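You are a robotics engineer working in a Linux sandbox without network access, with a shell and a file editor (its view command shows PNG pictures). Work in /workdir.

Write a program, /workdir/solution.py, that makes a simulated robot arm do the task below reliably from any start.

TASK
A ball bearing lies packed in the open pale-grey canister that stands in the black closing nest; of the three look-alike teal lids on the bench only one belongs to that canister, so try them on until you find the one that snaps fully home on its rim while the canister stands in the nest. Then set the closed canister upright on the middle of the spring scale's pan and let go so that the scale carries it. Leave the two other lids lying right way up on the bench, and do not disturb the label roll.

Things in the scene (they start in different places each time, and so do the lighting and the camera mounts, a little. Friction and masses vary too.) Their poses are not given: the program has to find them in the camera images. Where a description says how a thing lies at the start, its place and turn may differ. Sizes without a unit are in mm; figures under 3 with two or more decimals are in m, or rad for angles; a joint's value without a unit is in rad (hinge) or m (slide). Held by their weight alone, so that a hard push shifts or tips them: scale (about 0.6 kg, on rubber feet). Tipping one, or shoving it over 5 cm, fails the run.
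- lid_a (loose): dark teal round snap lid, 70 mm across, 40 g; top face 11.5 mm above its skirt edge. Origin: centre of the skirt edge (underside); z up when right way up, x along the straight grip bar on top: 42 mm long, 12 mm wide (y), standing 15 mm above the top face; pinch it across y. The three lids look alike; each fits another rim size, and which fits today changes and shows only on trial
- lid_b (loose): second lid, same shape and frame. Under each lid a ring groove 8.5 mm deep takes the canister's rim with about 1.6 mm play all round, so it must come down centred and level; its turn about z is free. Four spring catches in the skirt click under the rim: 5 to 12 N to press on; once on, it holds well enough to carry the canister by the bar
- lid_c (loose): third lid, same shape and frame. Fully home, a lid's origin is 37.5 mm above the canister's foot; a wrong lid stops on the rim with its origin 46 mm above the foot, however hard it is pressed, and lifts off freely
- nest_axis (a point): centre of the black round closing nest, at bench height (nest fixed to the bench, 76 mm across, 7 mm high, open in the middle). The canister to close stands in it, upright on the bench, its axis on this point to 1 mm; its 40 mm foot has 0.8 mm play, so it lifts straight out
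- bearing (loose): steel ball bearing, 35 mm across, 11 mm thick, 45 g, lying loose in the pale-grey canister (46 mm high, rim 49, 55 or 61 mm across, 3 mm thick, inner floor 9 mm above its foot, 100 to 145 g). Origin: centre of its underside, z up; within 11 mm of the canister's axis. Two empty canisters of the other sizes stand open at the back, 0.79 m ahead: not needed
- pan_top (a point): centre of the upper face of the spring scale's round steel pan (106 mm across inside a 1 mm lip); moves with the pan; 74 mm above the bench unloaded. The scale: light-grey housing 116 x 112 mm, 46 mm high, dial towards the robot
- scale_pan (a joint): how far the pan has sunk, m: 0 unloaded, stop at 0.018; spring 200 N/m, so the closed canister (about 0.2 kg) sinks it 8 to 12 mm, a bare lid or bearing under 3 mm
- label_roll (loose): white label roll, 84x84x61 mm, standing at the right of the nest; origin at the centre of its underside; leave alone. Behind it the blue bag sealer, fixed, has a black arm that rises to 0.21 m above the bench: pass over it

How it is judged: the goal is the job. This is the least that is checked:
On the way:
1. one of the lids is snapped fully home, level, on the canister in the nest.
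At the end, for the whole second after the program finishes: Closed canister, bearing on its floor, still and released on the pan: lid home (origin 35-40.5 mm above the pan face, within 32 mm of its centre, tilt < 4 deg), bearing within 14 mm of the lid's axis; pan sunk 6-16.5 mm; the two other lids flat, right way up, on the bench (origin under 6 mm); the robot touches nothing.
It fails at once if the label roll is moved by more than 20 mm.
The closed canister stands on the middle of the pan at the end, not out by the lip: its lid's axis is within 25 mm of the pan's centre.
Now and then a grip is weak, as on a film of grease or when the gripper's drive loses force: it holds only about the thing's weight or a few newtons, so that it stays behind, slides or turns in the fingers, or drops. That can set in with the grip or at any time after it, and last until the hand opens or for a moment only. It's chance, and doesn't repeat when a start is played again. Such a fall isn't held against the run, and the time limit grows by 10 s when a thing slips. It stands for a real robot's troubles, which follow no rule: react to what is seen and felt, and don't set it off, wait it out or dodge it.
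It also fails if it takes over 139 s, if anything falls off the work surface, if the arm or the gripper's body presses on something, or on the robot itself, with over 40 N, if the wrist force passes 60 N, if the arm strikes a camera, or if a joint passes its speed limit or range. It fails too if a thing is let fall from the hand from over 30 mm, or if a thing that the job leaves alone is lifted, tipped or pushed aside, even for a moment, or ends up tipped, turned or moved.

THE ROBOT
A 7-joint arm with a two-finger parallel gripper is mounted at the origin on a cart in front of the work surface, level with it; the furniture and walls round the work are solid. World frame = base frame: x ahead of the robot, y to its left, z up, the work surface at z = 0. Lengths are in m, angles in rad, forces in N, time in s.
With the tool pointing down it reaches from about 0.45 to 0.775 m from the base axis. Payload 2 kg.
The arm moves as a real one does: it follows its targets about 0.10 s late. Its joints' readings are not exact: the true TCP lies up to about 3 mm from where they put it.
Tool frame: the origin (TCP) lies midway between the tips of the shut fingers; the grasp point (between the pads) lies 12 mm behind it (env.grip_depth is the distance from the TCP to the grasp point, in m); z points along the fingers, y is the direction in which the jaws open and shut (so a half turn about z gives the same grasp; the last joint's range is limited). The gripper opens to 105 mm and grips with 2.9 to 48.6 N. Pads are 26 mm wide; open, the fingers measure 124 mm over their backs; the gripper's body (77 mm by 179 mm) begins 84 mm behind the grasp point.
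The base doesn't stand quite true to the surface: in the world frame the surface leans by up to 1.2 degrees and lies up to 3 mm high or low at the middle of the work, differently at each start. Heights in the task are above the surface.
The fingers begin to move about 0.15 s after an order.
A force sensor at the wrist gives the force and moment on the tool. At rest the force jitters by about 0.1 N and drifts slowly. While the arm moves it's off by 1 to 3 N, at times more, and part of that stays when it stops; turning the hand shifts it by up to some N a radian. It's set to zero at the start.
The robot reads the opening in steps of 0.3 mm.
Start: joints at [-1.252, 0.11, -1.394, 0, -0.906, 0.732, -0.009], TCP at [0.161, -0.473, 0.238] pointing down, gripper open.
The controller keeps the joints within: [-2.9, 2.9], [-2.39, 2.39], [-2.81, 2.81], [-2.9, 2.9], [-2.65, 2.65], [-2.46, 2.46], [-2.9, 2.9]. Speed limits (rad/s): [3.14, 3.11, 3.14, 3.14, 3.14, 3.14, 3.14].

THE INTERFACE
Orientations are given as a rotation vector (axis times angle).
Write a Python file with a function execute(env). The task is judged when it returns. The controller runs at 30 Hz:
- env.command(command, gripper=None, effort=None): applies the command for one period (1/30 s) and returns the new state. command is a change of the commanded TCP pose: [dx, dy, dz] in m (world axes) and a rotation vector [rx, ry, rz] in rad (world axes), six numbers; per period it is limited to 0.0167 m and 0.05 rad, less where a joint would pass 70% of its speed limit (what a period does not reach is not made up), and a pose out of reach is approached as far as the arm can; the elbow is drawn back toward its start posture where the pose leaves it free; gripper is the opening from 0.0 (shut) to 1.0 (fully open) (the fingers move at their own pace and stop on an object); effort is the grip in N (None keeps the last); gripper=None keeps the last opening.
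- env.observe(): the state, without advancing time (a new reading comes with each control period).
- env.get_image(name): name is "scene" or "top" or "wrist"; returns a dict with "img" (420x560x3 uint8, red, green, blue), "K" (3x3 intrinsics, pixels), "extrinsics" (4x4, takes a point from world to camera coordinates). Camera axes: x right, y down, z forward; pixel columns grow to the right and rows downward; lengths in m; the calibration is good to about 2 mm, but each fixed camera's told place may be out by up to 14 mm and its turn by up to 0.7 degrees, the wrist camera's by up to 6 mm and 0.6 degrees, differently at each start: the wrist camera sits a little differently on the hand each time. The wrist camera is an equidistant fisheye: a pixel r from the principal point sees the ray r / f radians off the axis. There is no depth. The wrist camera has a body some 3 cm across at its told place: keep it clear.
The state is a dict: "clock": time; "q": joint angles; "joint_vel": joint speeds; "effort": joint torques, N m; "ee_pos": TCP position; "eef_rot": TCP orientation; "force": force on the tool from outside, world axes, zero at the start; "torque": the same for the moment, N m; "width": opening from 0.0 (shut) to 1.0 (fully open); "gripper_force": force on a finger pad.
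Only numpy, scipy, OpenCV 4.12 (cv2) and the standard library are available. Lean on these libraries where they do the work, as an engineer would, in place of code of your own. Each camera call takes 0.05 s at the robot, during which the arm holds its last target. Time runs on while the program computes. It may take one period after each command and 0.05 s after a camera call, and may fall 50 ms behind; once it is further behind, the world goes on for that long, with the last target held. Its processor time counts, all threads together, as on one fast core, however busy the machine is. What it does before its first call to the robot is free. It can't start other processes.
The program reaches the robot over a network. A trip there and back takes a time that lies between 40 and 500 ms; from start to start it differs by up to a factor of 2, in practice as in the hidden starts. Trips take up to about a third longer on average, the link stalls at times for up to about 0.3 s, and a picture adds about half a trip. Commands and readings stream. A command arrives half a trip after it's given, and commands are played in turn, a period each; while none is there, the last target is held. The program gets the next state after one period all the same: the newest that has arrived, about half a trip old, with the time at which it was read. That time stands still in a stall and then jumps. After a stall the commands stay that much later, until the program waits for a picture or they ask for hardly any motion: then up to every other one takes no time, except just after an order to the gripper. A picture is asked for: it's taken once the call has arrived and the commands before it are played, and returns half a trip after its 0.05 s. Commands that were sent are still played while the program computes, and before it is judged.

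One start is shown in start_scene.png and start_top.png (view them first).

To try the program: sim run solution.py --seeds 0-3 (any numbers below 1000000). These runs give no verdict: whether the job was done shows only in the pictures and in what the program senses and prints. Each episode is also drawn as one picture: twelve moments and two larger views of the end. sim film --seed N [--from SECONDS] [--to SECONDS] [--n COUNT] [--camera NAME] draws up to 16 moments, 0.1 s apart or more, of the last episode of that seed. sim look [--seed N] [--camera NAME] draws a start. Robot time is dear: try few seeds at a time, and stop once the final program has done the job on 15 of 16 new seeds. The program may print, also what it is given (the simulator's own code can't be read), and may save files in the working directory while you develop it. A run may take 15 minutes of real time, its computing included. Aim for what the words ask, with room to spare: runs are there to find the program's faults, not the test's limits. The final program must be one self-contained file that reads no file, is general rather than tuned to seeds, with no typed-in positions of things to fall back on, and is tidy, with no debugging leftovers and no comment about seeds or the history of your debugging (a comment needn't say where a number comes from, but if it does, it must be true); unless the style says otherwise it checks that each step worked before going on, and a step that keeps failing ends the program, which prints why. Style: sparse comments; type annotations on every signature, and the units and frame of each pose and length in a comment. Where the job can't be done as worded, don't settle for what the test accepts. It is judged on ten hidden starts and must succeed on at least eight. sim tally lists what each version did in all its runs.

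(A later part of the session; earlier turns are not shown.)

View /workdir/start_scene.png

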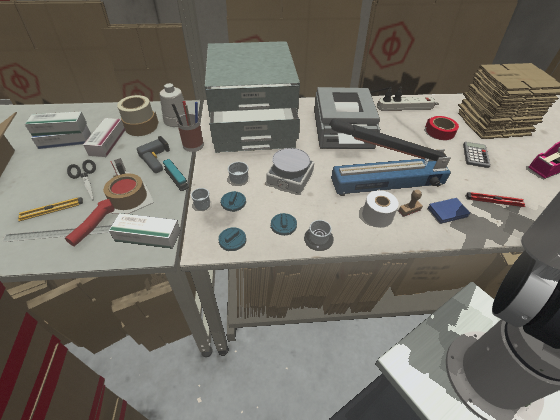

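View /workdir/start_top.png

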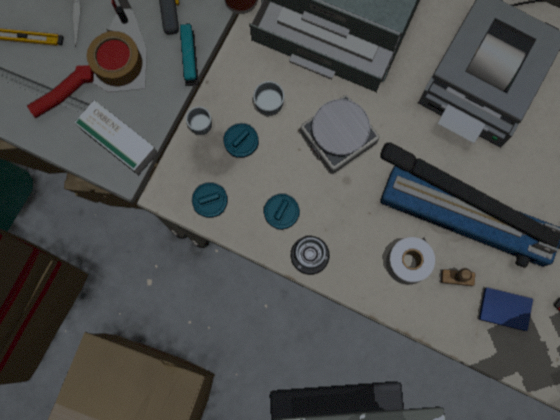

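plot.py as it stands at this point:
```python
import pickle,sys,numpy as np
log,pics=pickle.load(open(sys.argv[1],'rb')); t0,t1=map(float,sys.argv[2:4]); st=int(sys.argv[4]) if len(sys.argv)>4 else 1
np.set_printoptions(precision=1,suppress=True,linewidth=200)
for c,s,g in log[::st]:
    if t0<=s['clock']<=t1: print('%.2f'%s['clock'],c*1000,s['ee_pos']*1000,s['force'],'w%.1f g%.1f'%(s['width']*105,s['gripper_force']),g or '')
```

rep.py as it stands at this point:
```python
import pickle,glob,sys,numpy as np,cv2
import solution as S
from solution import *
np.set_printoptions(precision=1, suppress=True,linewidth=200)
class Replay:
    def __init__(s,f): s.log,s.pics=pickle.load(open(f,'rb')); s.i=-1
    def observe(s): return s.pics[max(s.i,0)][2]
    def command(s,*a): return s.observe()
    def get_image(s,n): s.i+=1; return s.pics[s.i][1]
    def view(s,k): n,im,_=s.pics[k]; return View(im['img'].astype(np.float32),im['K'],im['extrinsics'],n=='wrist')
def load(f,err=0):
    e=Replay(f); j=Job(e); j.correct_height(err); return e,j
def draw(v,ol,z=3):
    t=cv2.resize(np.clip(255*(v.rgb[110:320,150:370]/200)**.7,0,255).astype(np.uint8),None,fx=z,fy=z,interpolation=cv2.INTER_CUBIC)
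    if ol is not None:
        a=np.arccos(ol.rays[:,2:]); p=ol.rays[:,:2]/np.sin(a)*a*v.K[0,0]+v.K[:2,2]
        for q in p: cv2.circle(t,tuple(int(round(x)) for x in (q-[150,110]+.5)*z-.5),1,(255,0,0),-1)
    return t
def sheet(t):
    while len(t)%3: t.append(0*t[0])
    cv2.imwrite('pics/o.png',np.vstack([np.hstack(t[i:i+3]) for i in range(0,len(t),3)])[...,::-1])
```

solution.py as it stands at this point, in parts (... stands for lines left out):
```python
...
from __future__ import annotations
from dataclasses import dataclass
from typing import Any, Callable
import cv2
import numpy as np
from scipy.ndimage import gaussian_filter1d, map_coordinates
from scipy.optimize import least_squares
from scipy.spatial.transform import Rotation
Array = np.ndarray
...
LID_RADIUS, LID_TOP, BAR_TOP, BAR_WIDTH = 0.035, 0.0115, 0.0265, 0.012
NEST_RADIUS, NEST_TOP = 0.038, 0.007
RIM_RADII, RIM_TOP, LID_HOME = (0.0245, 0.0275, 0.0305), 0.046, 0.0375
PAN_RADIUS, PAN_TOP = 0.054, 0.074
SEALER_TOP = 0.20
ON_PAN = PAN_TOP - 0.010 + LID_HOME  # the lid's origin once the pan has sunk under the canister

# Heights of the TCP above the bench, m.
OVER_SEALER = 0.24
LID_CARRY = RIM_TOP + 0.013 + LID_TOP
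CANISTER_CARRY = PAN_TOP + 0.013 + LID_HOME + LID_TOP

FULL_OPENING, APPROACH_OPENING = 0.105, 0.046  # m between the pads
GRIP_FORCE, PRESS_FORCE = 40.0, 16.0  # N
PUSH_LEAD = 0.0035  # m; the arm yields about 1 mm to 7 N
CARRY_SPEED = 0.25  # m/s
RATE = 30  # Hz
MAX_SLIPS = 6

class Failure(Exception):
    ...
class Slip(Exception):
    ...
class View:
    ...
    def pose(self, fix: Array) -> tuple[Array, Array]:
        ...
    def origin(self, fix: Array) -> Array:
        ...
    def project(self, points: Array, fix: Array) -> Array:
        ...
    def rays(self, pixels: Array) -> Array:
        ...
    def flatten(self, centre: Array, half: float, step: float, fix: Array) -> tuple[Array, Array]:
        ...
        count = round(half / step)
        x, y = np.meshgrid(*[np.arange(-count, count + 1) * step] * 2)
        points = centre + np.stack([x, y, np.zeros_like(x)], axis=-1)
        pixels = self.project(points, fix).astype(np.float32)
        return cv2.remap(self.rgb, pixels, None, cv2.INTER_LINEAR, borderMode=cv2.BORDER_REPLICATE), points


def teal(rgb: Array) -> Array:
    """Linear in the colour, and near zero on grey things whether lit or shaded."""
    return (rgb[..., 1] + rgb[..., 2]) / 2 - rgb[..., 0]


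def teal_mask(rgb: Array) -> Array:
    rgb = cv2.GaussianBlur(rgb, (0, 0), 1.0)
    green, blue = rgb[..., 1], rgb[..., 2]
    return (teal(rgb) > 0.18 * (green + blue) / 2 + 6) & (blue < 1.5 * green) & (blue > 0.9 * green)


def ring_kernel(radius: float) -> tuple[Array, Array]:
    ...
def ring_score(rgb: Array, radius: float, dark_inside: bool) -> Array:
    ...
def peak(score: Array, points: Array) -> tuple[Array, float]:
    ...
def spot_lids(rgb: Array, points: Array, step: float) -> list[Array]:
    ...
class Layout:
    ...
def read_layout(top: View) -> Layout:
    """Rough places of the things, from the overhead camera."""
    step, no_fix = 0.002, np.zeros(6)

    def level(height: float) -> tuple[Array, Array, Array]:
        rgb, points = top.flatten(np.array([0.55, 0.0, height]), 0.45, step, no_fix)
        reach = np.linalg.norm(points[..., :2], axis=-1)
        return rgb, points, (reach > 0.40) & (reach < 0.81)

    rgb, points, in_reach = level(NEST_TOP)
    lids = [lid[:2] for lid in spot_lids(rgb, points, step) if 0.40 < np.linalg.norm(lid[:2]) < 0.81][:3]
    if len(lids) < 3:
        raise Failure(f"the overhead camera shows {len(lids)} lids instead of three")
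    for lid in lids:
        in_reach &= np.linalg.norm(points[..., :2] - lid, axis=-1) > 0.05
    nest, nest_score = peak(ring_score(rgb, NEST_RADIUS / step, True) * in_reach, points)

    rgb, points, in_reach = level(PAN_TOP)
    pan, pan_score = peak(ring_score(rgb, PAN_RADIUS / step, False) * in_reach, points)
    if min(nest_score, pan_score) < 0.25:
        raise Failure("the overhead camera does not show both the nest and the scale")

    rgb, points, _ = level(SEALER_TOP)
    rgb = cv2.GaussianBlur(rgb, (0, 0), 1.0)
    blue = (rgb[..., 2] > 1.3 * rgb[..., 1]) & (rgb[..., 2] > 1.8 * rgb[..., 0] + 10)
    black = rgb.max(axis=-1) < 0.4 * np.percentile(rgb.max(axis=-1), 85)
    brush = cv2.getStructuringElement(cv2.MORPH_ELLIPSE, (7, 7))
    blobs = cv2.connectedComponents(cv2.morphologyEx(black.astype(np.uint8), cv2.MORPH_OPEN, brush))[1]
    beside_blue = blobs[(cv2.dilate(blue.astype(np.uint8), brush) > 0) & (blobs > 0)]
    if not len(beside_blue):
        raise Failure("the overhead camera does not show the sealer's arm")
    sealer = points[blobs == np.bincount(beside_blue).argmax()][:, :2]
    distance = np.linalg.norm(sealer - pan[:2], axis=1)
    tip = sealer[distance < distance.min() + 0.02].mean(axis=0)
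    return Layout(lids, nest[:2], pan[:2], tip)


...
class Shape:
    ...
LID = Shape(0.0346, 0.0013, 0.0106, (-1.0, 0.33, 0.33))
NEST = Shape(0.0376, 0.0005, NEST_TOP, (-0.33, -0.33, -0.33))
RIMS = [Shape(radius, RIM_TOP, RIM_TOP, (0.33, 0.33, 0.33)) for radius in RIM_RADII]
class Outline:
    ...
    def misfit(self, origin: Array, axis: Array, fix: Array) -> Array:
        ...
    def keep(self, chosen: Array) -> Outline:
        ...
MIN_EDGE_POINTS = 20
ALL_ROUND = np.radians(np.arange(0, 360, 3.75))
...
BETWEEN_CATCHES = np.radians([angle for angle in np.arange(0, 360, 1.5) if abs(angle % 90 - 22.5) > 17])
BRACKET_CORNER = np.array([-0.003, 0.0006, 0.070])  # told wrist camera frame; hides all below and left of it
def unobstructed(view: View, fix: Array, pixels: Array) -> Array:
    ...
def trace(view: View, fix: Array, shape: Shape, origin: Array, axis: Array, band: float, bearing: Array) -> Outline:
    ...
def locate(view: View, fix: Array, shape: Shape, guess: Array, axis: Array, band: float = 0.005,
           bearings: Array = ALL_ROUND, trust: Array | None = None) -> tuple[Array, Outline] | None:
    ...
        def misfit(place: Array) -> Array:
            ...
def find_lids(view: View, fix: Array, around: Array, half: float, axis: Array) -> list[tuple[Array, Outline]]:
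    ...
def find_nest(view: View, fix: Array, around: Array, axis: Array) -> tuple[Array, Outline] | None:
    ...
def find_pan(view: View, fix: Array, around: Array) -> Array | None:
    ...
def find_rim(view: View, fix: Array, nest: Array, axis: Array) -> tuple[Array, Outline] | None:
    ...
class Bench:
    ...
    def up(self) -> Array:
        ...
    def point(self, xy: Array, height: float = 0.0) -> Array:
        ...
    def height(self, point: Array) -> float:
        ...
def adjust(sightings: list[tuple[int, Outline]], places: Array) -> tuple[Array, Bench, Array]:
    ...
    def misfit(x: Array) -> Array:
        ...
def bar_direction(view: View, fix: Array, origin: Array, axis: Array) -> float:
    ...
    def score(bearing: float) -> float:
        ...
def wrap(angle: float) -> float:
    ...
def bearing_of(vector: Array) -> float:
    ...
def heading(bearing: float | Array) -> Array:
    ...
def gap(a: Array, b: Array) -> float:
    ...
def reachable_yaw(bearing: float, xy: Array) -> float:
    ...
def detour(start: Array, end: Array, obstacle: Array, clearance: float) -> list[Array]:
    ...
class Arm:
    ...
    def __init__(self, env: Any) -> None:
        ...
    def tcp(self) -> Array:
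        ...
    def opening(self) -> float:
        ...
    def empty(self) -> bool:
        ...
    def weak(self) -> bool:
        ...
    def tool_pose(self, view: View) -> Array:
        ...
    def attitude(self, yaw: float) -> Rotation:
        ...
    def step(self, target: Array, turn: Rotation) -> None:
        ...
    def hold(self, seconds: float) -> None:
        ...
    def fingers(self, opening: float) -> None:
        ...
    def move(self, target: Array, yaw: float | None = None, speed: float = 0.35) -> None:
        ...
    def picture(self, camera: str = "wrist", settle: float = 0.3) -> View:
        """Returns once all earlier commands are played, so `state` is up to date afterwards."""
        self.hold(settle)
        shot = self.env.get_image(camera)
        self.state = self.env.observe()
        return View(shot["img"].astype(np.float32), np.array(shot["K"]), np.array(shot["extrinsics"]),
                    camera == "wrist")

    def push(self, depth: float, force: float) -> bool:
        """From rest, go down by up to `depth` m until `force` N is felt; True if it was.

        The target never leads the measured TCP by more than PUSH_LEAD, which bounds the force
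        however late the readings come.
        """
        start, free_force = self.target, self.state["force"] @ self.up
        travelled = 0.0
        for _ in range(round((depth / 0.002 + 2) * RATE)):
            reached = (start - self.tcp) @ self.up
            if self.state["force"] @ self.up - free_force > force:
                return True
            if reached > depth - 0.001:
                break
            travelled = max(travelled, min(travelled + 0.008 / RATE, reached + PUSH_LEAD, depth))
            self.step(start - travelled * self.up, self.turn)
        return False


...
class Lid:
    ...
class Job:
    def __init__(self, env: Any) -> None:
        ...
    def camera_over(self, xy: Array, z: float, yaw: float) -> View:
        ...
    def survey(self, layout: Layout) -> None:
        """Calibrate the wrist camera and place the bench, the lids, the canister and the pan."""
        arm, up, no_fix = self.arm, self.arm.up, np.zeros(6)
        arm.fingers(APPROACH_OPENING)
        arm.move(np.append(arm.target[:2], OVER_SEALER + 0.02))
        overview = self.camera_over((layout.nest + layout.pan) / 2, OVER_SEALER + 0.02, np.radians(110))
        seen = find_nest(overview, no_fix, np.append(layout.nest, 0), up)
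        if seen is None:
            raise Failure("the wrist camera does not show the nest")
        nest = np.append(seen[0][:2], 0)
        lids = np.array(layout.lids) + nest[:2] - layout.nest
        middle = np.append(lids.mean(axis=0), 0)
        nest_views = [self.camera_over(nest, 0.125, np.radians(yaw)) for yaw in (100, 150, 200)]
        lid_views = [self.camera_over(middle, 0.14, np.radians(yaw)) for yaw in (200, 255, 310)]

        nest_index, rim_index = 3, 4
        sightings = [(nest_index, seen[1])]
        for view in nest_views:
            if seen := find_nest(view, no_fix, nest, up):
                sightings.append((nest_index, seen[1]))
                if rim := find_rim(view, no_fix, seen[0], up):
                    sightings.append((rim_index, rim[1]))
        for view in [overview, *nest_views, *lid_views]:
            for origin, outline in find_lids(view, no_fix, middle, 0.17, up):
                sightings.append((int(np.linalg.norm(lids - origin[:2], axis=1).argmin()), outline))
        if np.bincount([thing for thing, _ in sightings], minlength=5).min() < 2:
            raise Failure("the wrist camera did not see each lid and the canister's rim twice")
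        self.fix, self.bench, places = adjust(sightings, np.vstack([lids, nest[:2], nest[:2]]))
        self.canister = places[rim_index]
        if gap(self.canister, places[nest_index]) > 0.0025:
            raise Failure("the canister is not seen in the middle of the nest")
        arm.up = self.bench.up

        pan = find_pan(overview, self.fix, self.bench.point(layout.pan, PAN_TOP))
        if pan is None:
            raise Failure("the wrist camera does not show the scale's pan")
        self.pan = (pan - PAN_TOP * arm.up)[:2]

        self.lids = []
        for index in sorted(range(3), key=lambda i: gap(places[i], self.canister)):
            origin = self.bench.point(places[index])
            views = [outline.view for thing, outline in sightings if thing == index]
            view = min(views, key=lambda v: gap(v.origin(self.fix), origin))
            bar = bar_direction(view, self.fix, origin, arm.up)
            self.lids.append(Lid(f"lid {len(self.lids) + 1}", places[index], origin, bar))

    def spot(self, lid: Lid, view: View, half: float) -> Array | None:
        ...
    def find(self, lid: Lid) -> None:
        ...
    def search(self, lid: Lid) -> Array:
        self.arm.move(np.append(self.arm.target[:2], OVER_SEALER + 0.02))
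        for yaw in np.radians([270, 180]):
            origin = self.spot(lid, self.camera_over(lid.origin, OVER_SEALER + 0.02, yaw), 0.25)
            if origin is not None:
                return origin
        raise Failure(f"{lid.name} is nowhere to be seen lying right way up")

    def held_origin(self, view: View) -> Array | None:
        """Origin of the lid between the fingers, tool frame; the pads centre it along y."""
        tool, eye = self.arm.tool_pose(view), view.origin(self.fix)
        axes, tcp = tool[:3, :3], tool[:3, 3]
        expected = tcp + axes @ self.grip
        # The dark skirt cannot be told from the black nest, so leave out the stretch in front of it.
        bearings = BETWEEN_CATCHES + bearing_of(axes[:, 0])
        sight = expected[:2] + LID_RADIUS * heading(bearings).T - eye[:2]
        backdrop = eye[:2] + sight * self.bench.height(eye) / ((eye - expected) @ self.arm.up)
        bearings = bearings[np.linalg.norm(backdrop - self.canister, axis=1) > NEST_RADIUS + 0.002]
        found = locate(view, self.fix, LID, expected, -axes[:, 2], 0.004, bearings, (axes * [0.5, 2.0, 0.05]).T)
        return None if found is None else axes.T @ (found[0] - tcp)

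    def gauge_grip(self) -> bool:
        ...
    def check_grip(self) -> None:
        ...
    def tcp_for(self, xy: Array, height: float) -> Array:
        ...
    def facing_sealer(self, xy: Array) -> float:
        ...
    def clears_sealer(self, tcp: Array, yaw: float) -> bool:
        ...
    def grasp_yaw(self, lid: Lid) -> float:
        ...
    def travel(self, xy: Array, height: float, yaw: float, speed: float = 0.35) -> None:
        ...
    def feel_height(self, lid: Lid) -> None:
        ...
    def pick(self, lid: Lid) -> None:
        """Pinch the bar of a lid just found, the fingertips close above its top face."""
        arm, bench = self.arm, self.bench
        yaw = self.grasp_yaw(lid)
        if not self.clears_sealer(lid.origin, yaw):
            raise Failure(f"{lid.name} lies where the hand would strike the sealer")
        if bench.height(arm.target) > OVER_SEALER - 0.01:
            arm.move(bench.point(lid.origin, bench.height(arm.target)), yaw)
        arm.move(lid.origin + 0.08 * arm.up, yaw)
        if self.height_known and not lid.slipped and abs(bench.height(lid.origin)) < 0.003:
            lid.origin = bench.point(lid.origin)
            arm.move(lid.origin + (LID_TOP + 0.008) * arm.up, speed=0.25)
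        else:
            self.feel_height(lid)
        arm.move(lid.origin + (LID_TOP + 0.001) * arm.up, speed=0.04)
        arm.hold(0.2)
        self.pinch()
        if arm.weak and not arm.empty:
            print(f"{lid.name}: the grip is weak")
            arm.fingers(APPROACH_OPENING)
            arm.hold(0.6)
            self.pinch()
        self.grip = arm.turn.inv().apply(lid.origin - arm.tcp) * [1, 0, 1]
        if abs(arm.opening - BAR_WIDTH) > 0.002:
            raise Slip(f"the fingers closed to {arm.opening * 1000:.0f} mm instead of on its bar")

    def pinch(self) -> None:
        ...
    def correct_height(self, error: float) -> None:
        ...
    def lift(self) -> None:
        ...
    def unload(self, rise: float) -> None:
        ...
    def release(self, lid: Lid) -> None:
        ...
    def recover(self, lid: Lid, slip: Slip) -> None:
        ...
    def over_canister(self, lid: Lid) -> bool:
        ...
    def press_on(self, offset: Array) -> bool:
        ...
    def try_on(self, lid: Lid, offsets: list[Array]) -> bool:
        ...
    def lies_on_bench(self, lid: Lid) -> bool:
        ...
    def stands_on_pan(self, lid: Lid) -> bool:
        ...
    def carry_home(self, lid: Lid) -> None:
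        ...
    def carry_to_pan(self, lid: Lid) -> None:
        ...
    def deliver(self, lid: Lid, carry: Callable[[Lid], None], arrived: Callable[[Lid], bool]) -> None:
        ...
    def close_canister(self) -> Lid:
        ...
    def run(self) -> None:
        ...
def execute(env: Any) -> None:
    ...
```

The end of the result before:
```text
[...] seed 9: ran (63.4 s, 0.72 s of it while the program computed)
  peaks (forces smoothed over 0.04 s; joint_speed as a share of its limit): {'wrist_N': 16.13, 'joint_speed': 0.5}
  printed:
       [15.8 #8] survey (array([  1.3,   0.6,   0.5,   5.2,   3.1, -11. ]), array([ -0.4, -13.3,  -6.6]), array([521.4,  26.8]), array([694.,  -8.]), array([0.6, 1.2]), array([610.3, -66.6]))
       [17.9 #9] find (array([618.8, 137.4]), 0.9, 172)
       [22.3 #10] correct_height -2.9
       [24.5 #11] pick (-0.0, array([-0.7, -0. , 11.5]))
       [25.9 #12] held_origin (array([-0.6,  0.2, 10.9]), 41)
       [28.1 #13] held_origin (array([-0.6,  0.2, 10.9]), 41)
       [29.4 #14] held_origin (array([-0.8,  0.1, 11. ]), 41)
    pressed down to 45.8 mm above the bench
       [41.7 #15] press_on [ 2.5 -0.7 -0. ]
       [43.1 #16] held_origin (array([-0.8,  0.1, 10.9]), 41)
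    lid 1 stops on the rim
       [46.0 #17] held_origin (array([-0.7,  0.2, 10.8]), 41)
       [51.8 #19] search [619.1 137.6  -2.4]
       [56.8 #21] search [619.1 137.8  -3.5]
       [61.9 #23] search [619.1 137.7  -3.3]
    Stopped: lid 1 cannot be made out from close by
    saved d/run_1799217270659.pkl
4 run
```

```bash
cd /workdir; sim film --seed 6 --from 36 --to 38.68 --n 4 --camera scene; python3 plot.py d/run_1799217232720.pkl 36.3 39 3 | tail -12; python3 plot.py d/run_1799217270659.pkl 31 35 6; python3 - <<'E'
import pickle,cv2,numpy as np
log,pics=pickle.load(open('d/run_1799217270659.pkl','rb'))
l2,p2=pickle.load(open('d/run_1799217289467.pkl','rb'))
l3,p3=pickle.load(open('d/run_1799217232720.pkl','rb')); print(l3[-1][1]['q'],p3[-1][2]['q'])
cv2.imwrite('pics/o.png',np.vstack([np.hstack([pics[18][1]['img'],pics[19][1]['img']]),np.hstack([p2[18][1]['img'],p2[28][1]['img']])])[...,::-1])
E
```

View /workdir/pics/o.png

```bash
cd /workdir; ls -t pics | head
```

```text
picture: /workdir/pics/part_1_6.png
37.44 [695.4  -9.1 111.6] [695.7  -9.4 112.5] [-0.1 -0.7 -0.5] w11.8 g40.2 
37.53 [695.4  -9.1 111.6] [695.7  -9.4 112.4] [-0.3 -0.7 -0.5] w11.8 g40.2 
37.64 [695.4  -9.1 111.6] [695.7  -9.4 112.4] [-0.4 -0.6 -0.4] w11.8 g40.2 
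37.74 [695.4  -9.1 111.6] [695.6  -9.4 112.3] [-0.8 -0.6 -0.1] w21.1 g0.0 
37.84 [695.5  -9.1 113.9] [695.6  -9.4 112.3] [-0.7 -0.6 -0.1] w37.7 g0.0 
37.94 [695.7  -9.1 128.5] [695.5  -9.4 112.3] [-0.7 -0.7 -0.1] w45.0 g0.0 
38.04 [696.1  -9.1 158. ] [695.5  -9.4 112.2] [-0.7 -0.6 -0.1] w45.8 g0.0 
38.14 [696.6  -9.1 192.4] [695.5  -9.4 112.2] [-0.6 -0.6 -0.1] w46.0 g0.0 
38.24 [697.   -9.1 221.8] [694.   -9.4 114.1] [-0.5  0.4 -1.3] w46.0 g0.0 
38.34 [697.2  -9.2 236.4] [693.2  -9.4 131.8] [-1.1 -1.1 -1.5] w46.0 g0.0 
38.44 [697.2  -9.2 238.7] [695.4  -9.4 164.8] [-0.4 -1.1  0.4] w46.0 g0.0 
38.54 [695.6 -10.3 238.7] [697.8  -9.5 199.4] [-0.7 -0.1  1.3] w46.0 g0.0 
31.02 [522.8  26.6  56.6] [522.9  26.3  59.1] [-0.6  0.1 -0.6] w11.8 g41.4 
31.23 [522.8  26.5  55.5] [522.9  26.3  58.8] [-0.7  0.3 -0.5] w11.8 g41.4 
31.43 [522.7  26.5  54.1] [522.8  26.3  57.2] [-1.3 -0.2 -0.2] w11.8 g41.4 
31.62 [522.7  26.5  52.6] [522.8  26.3  56. ] [-0.9 -0.  -0.5] w11.8 g41.4 
31.82 [522.7  26.5  52.1] [523.   26.3  55.5] [-2.6 -0.4  7.5] w11.8 g42.3 
32.02 [522.7  26.5  51.9] [523.8  26.4  55.4] [-3.  -0.7 13.9] w11.8 g43.1 
32.23 [522.7  26.5  51.8] [524.6  26.4  55.3] [-2.7 -0.3 14.9] w11.8 g43.3 
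32.42 [522.7  26.5  51.8] [524.6  26.4  55.3] [-2.8 -0.4 15. ] w11.8 g43.3 
32.62 [522.7  26.5  51.8] [524.7  26.4  55.3] [-2.9 -0.4 15.1] w11.8 g43.3 
32.83 [522.7  26.5  51.8] [524.7  26.4  55.3] [-2.8 -0.5 15.1] w11.8 g43.3 
33.02 [522.7  26.5  51.8] [524.7  26.4  55.3] [-2.9 -0.4 15.1] w11.8 g43.3 
33.22 [522.7  26.5  51.8] [524.7  26.4  55.3] [-2.9 -0.5 15.2] w11.8 g43.4 
33.42 [522.7  26.5  51.8] [524.7  26.4  55.3] [-2.9 -0.6 15. ] w11.8 g43.4 
33.62 [522.7  26.5  51.8] [524.7  26.4  55.3] [-2.9 -0.6 15.1] w11.8 g43.4 
33.82 [522.7  26.5  51.8] [524.7  26.4  55.3] [-2.8 -0.5 15.1] w11.8 g43.4 
34.02 [522.7  26.5  51.8] [524.7  26.4  55.3] [-2.9 -0.6 15.2] w11.8 g43.4 
34.23 [522.7  26.5  51.8] [524.7  26.4  55.3] [-2.9 -0.6 15.1] w11.8 g43.4 
34.42 [522.7  26.5  51.8] [524.7  26.4  55.3] [-2.9 -0.6 15.1] w11.8 g43.4 
34.62 [522.7  26.5  51.8] [524.7  26.4  55.3] [-2.9 -0.7 15.2] w11.8 g43.4 
34.83 [522.7  26.5  51.8] [524.7  26.4  55.3] [-2.9 -0.6 15.1] w11.8 g43.4 
[-2.03979355e-02  6.86098485e-01 -7.71288851e-01  7.68192243e-04
 -7.03655844e-01  9.96224363e-01 -6.35767274e-01] [-0.01886948  0.6943433  -0.89486101  0.00171435 -0.68902086  0.87632112
 -0.63576734]
```

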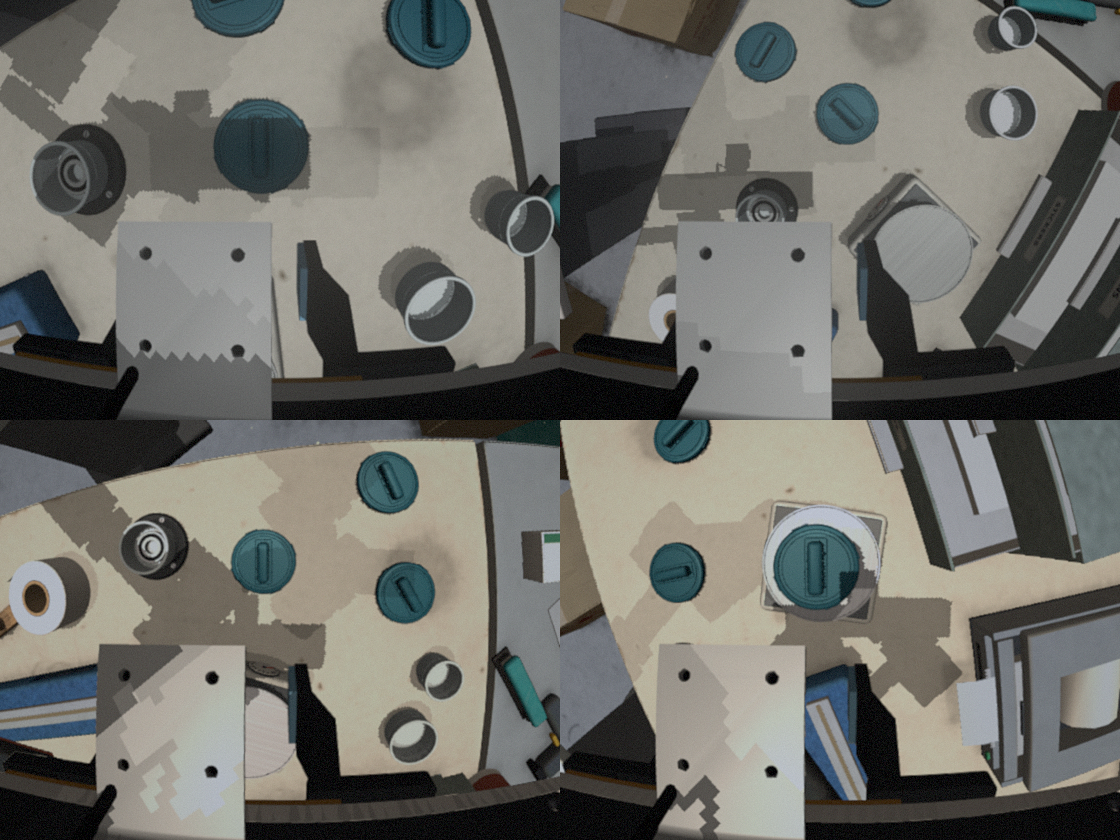

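```text
o.png
part_1_6.png
film_22_9.png
film_22_8.png
film_22_7.png
film_22_6.png
film_18_5.png
film_18_4.png
film_18_3.png
part_0_4.png
```

View /workdir/pics/film_22_6.png

```bash
cd /workdir; python3 - <<'E'
import pickle,cv2,numpy as np
log,pics=pickle.load(open('d/run_1799217270659.pkl','rb'))
im=pics[18][1]['img'].astype(float)
for n,(x,y) in dict(lid=(235,150),lid2=(285,165),bench=(190,160),bench2=(330,165),lit=(410,30)).items(): print(n,im[y-3:y+3,x-3:x+3].mean((0,1)).round(),im[y-3:y+3,x-3:x+3].std((0,1)).round(1))
E
sim look --seed 6 --camera side 2>&1 | tail -2
```

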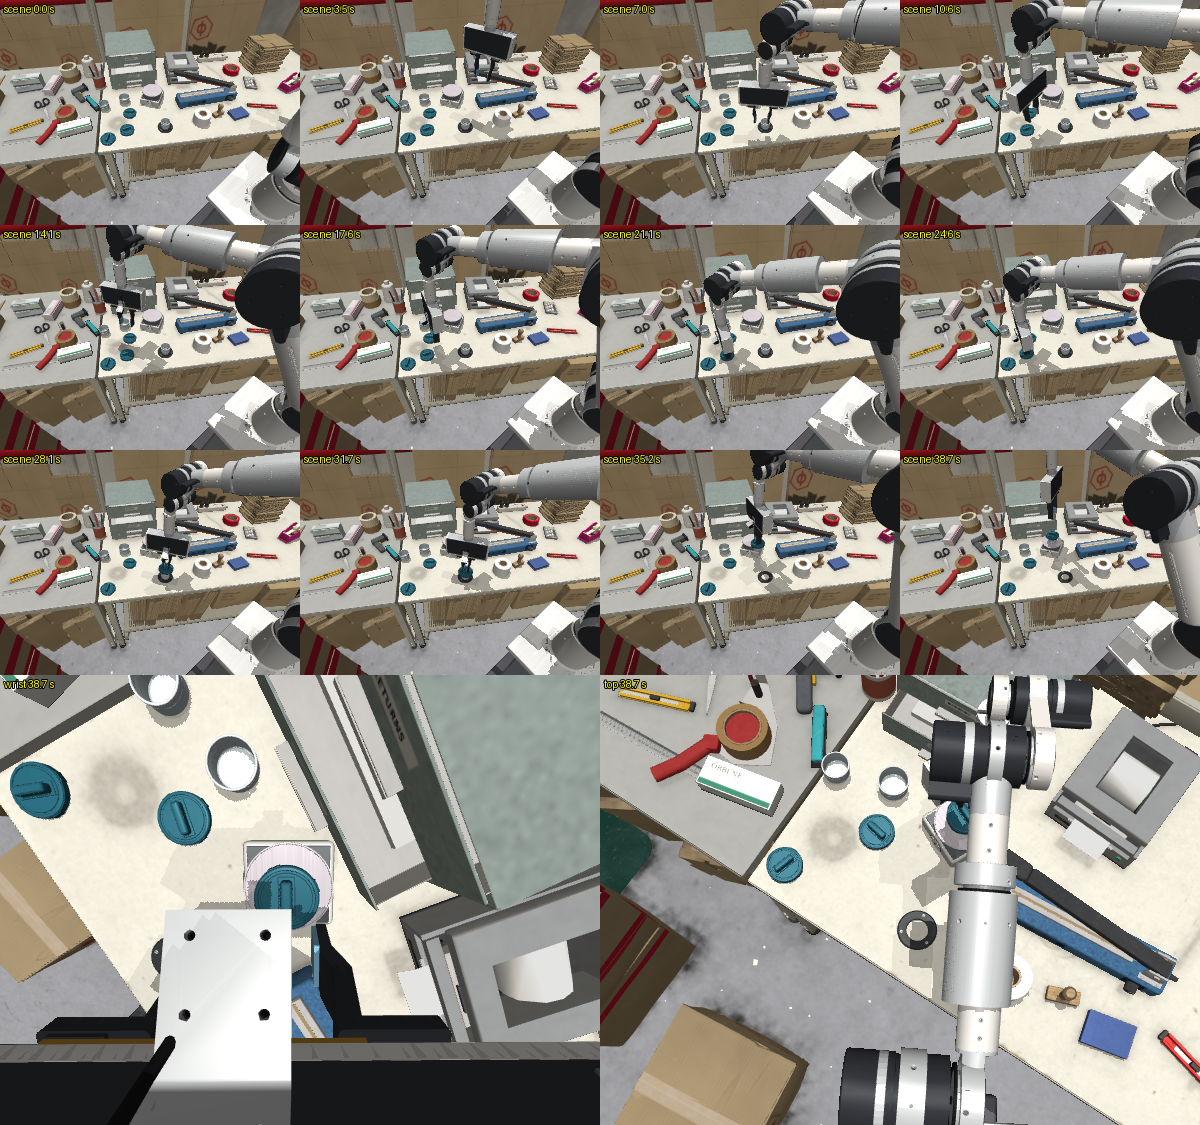

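```text
lid [38. 53. 57.] [3.6 3.  3. ]
lid2 [41. 54. 58.] [2.9 2.9 2.9]
bench [92. 90. 84.] [2.8 2.6 2.7]
bench2 [151. 148. 139.] [2.2 2.3 2.1]
lit [44. 81. 92.] [3.5 2.4 2.5]
refused: cameras: scene, top, wrist
```

```bash
cd /workdir; python3 - <<'E'
s=open('solution.py').read()
def rep(a,b):
    global s
    assert s.count(a)==1,(s.count(a),a)
    s=s.replace(a,b)
def between(a,b,new):
    global s
    i=s.index(a); j=s.index(b,i); s=s[:i]+new+s[j:]
rep('''def teal(rgb''','''def white_balanced(image: Array) -> Array:
    """The picture with the tint of its pale, nearly grey parts (mostly the bench) taken out."""
    sample = image[::6, ::6].reshape(-1, 3) + 1.0
    tint, brightness = sample / sample.mean(axis=1, keepdims=True), sample.mean(axis=1)
    pale = (brightness >= np.median(brightness)) & (np.ptp(tint, axis=1) < 0.35)
    return (image / np.median(tint[pale], axis=0)).astype(np.float32)


def teal(rgb''')
rep('''View(shot["img"].astype(np.float32), np''','''View(white_balanced(shot["img"]), np''')
rep("(teal(rgb) > 0.18 * (green + blue) / 2 + 6) & (blue < 1.5 * green)","(teal(rgb) > 0.09 * (green + blue) + 3) & (blue < 1.5 * green)")
rep('''            travelled = max(travelled, min(travelled + 0.008 / RATE, reached + PUSH_LEAD, depth))
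''','''            speed = 0.008 if travelled < reached + PUSH_LEAD else 0.001
            travelled = min(travelled + speed / RATE, depth)
''')
rep('''The target never leads the measured TCP by more than PUSH_LEAD, which bounds the force
        however late the readings come.''','''Once the target leads the measured TCP by PUSH_LEAD it only creeps on, which keeps the force
        low although the readings come late.''')
between("    def find(","    def held_origin",'''    def viewpoint(self, origin: Array, yaw: float) -> tuple[Array, float]:
        """TCP x, y and height for a look at a lid. The wrist must stay low over the scale: there is no headroom."""
        height = self.bench.height(origin)
        ahead = origin[:2] + 0.05 * heading(yaw)
        aside = origin[:2] + 0.01 * heading(yaw) + 0.085 * heading(yaw - np.pi / 2)
        on_scale = height > RIM_TOP + 0.02
        if not on_scale and gap(ahead, self.sealer_tip) > 0.11:
            return ahead, max(height, 0.0) + 0.125
        if on_scale or gap(aside, self.sealer_tip) > 0.09:
            return aside, max(height + 0.075, 0.13)
        return ahead, OVER_SEALER

    def find(self, lid: Lid) -> None:
        """Look at the lid from close by and update its pose, searching from higher up if it has gone."""
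        for _ in range(3):
            yaw, expected = self.grasp_yaw(lid), lid.origin
            self.travel(*self.viewpoint(expected, yaw), yaw)
            view = self.arm.picture()
            origin = self.spot(lid, view, 0.10)
            lid.origin = self.search(lid) if origin is None else origin
            if origin is not None and np.linalg.norm(origin - expected) < 0.02:
                lid.bar = bar_direction(view, self.fix, origin, self.arm.up)
                return
        raise Failure(f"{lid.name} cannot be made out from close by")

    def search(self, lid: Lid) -> Array:
        """Look over the lids' part of the bench, then over the scale's."""
        middle = np.mean([other.home for other in self.lids] + [self.canister], axis=0)
        self.travel(middle, self.bench.height(self.arm.target), self.arm.yaw)
        for xy, yaw in ((middle, self.facing_sealer(self.canister)), ((self.canister + self.pan) / 2, OVERVIEW_YAW)):
            origin = self.spot(lid, self.camera_over(xy, OVER_SEALER, yaw), 0.25)
            if origin is not None:
                return origin
        raise Failure(f"{lid.name} is nowhere to be seen lying right way up")

''')
rep("OVER_SEALER + 0.02, np.radians(110))","OVER_SEALER, OVERVIEW_YAW)")
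rep("arm.target[:2], OVER_SEALER + 0.02))","arm.target[:2], OVER_SEALER))")
rep("OVER_SEALER = 0.24","OVER_SEALER = 0.25")
rep("FULL_OPENING, APPR","OVERVIEW_YAW = np.radians(110)  # puts the long side of the wrist picture along x\nFULL_OPENING, APPR")
rep('''        if bench.height(arm.target) > OVER_SEALER - 0.01:
            arm.move(bench.point(lid.origin, bench.height(arm.target)), yaw)
        arm.move(lid.origin + 0.08 * arm.up, yaw)
''','''        if gap(lid.origin, self.sealer_tip) < 0.16:
            arm.move(bench.point(lid.origin, bench.height(arm.target)), yaw)
        arm.move(lid.origin + 0.075 * arm.up, yaw)
''')
open('solution.py','w').write(s)
E
sed -i "s/View(im\['img'\].astype(np.float32)/View(white_balanced(im['img'])/" rep.py
cat > v11.py <<'E'
from rep import *
t=[]
for f in sorted(glob.glob('d/run_*')):
    e,j=load(f); 
    for k in (1,2,7,9,18):
        if k<len(e.pics):
            v=e.view(k); m=teal_mask(v.rgb); im=np.clip(v.rgb,0,255).astype(np.uint8); im[m]=(255,0,0); t.append(cv2.resize(im,None,fx=.6,fy=.6,interpolation=cv2.INTER_AREA))
        else: t.append(0*t[0])
    print(f,j.fix*1000,j.canister*1000,j.pan*1000,j.sealer_tip*1000)
cv2.imwrite('pics/o.png',np.vstack([np.hstack(t[i:i+5]) for i in range(10,len(t),5)])[...,::-1])
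E
python3 v11.py
```

View /workdir/pics/o.png

```text
d/run_1799216270327.pkl [ -0.8  -2.1   1.4  -3.8   0.3 -17.9] [493.6 -11.4] [670.  13.] [581.  -67.9]
d/run_1799216431207.pkl [-0.6  3.7  2.6 -1.6  5.5 -6. ] [529.7  59.5] [661. -17.] [609.3 -67.4]
d/run_1799216452203.pkl [ -0.2  -0.4   0.1  -2.8  -2.7 -12.7] [502.1  14.3] [667. -14.] [592.2 -83.3]
d/run_1799216842195.pkl [ 0.9 -4.9  1.2 -1.4  0.2 -6.4] [529.   -6.5] [692.  56.] [587.4 -75.3]
d/run_1799216856714.pkl [ -0.2  -0.4   0.1  -2.8  -2.7 -12.7] [502.1  14.3] [667. -14.] [592.2 -83.3]
d/run_1799216940897.pkl [ -0.8  -2.1   1.4  -3.8   0.3 -17.9] [493.6 -11.4] [670.  13.] [581.  -67.9]
d/run_1799217232720.pkl [  1.2   0.5  -2.5  -4.2  -1.4 -14.3] [494.8  66.1] [694.  -9.] [596.7 -77.4]
d/run_1799217270659.pkl [  1.3   0.6   0.5   5.2   3.  -11.1] [521.4  26.8] [694.  -8.] [610.2 -66.7]
d/run_1799217289467.pkl [-3.   0.8  0.5 -3.8  4.2 -6.2] [457.4  23.2] [671.  -8.] [596. -81.]
d/run_1799217350948.pkl [ -2.9  -0.6  -0.7  -7.4   3.7 -17.8] [472.    6.4] [637.   2.] [593.1 -74.8]
```

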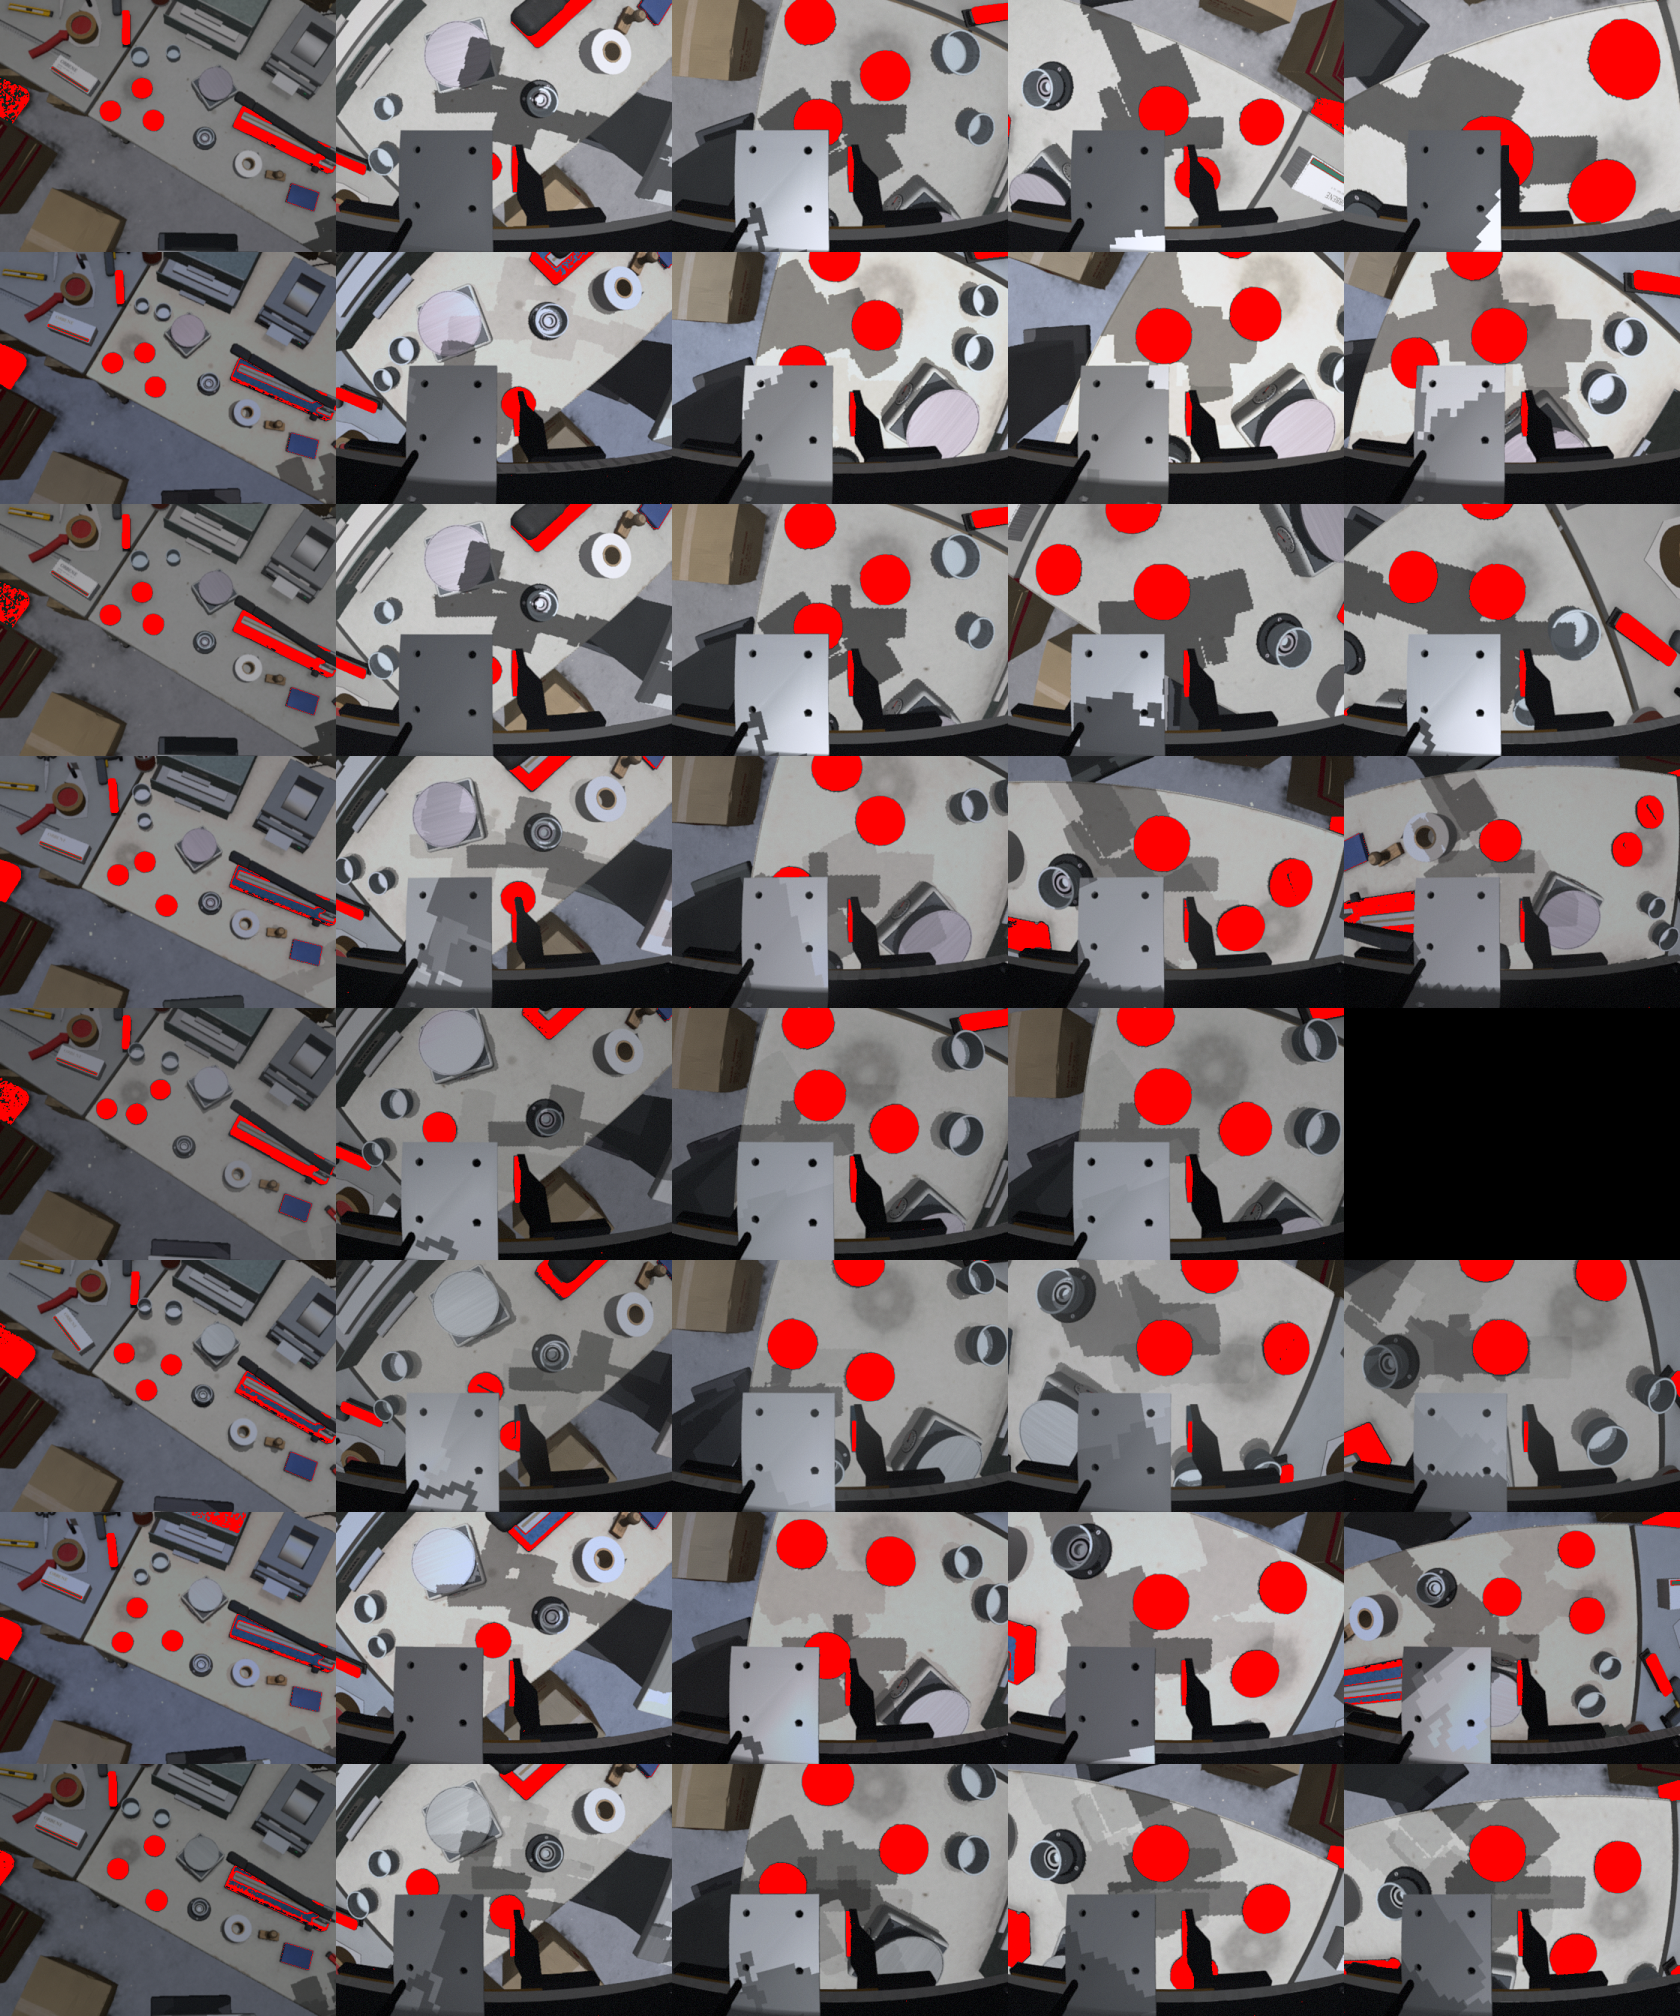

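```bash
cd /workdir; cat > p4.py <<'E'
import pickle,time
def execute(env):
    pickle.dump(env.get_image('top'),open('d/top_%d.pkl'%int(time.time()*1e6),'wb'))
E
sim run p4.py --seeds 100-119 | tail -1
python3 - <<'E'
s=open('solution.py').read()
def rep(a,b):
    global s
    assert s.count(a)==1,(s.count(a),a)
    s=s.replace(a,b)
rep('''    green, blue = rgb[..., 1], rgb[..., 2]
    return (teal(rgb) > 0.09 * (green + blue) + 3) & (blue < 1.5 * green) & (blue > 0.9 * green)
''','''    red, green, blue = cv2.split(rgb)
    return (teal(rgb) > 0.09 * (green + blue) + 3) & (blue - green < 0.65 * (green - red) + 2) & (blue > 0.9 * green)
''')
rep("(rgb[..., 2] > 1.3 * rgb[..., 1]) & (rgb[..., 2] > 1.8 * rgb[..., 0] + 10)","(rgb[..., 2] > 1.3 * rgb[..., 1]) & (rgb[..., 2] > 1.6 * rgb[..., 0] + 10)")
open('solution.py','w').write(s)
E
cat > v12.py <<'E'
from rep import *
t=[]
pk=S.peak; sc=[]
def p2(a,b): r=pk(a,b); sc.append(r[1]); return r
S.peak=p2
for f in sorted(glob.glob('d/top_*')):
    im=pickle.load(open(f,'rb')); v=View(white_balanced(im['img']),im['K'],im['extrinsics'],False); sc.clear()
    L=read_layout(v); o=np.clip(v.rgb*1.3,0,255).astype(np.uint8); F=np.zeros(6); o[teal_mask(v.rgb)]=(0,200,0)
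    for p,z,c in [(l,.007,(255,0,0)) for l in L.lids]+[(L.nest,.007,(255,255,0)),(L.pan,.074,(255,0,255)),(L.sealer_tip,.2,(0,255,255))]:
        cv2.circle(o,tuple(v.project(np.append(p,z),F).round().astype(int).tolist()),4,c,-1)
    t.append(o[50:330,140:500]); g=v.project(np.append(L.lids[0],.007),F).astype(int); c=v.rgb[g[1]-8:g[1]+8,g[0]-8:g[0]+8].mean((0,1))
    print(np.round(np.array(sc)*100),L.nest*1000,L.pan*1000,L.sealer_tip*1000,'%.3f %.3f'%(gap(L.nest,L.sealer_tip),gap(L.pan,L.sealer_tip)),round(np.degrees(bearing_of(L.sealer_tip-L.nest))),'%.2f'%((c[2]-c[1])/(c[1]-c[0])))
cv2.imwrite('pics/o.png',np.vstack([np.hstack(t[i:i+5]) for i in range(0,len(t),5)])[...,::-1])
E
python3 v12.py
```

View /workdir/pics/o.png

```text
20 run
[98. 97. 96. 42. 71. 60.] [498.  50.] [702.  24.] [606.3 -67.7] 0.160 0.133 -47 0.47
[96. 96. 96. 45. 70. 59.] [504.  78.] [686.   2.] [592.3 -48.8] 0.155 0.107 -55 0.41
[93. 92. 91. 42. 64. 59.] [508. -10.] [656.  30.] [ 561.8 -130. ] 0.131 0.186 -66 0.50
[97. 97. 96. 43. 68. 58.] [528.  26.] [682.  46.] [589.2 -72.6] 0.116 0.151 -58 0.42
[97. 97. 97. 43. 71. 70.] [532.  60.] [664. -16.] [587.  -82.5] 0.153 0.102 -69 0.41
[98. 98. 96. 44. 67. 60.] [494.  28.] [656.  18.] [605.  -55.3] 0.139 0.089 -37 0.41
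[97. 96. 96. 42. 63. 63.] [478.  38.] [666.  30.] [580.1 -65.8] 0.146 0.129 -45 0.42
[97. 96. 95. 44. 70. 62.] [524. -12.] [682. -30.] [593.  -82.1] 0.098 0.103 -45 0.40
[99. 97. 96. 43. 74. 60.] [502.  62.] [620. -12.] [590.5 -82.7] 0.170 0.077 -59 0.42
[97. 97. 97. 43. 63. 64.] [462. -14.] [610.   2.] [564.6 -73. ] 0.118 0.088 -30 0.41
[98. 97. 97. 43. 66. 63.] [500.  36.] [652.  -8.] [588.9 -87.8] 0.152 0.102 -54 0.42
[98. 98. 97. 43. 73. 53.] [524.  18.] [646. -30.] [592.9 -85.8] 0.125 0.077 -56 0.42
[98. 98. 97. 43. 55. 60.] [482.  18.] [670.  -2.] [596.  -54.9] 0.135 0.091 -33 0.42
[97. 95. 95. 44. 67. 57.] [512.  46.] [694.  48.] [603.9 -67.9] 0.146 0.147 -51 0.46
[96. 96. 95. 44. 72. 62.] [482.  -8.] [624.   4.] [574.7 -81.8] 0.118 0.099 -39 0.40
[97. 96. 96. 45. 71. 62.] [556.  58.] [662. -42.] [588.  -73.2] 0.135 0.080 -76 0.41
[95. 93. 93. 44. 66. 57.] [438.  26.] [686.   6.] [ 555.9 -108.7] 0.179 0.173 -49 0.46
[99. 98. 96. 43. 75. 62.] [500.  10.] [626.  66.] [583.3 -66.4] 0.113 0.139 -43 0.40
[98. 97. 97. 44. 67. 66.] [482. 122.] [680.  14.] [592.2 -61.3] 0.214 0.116 -59 0.42
[98. 97. 97. 44. 68. 62.] [556.  36.] [676. -34.] [588.8 -73.5] 0.114 0.096 -73 0.40
```

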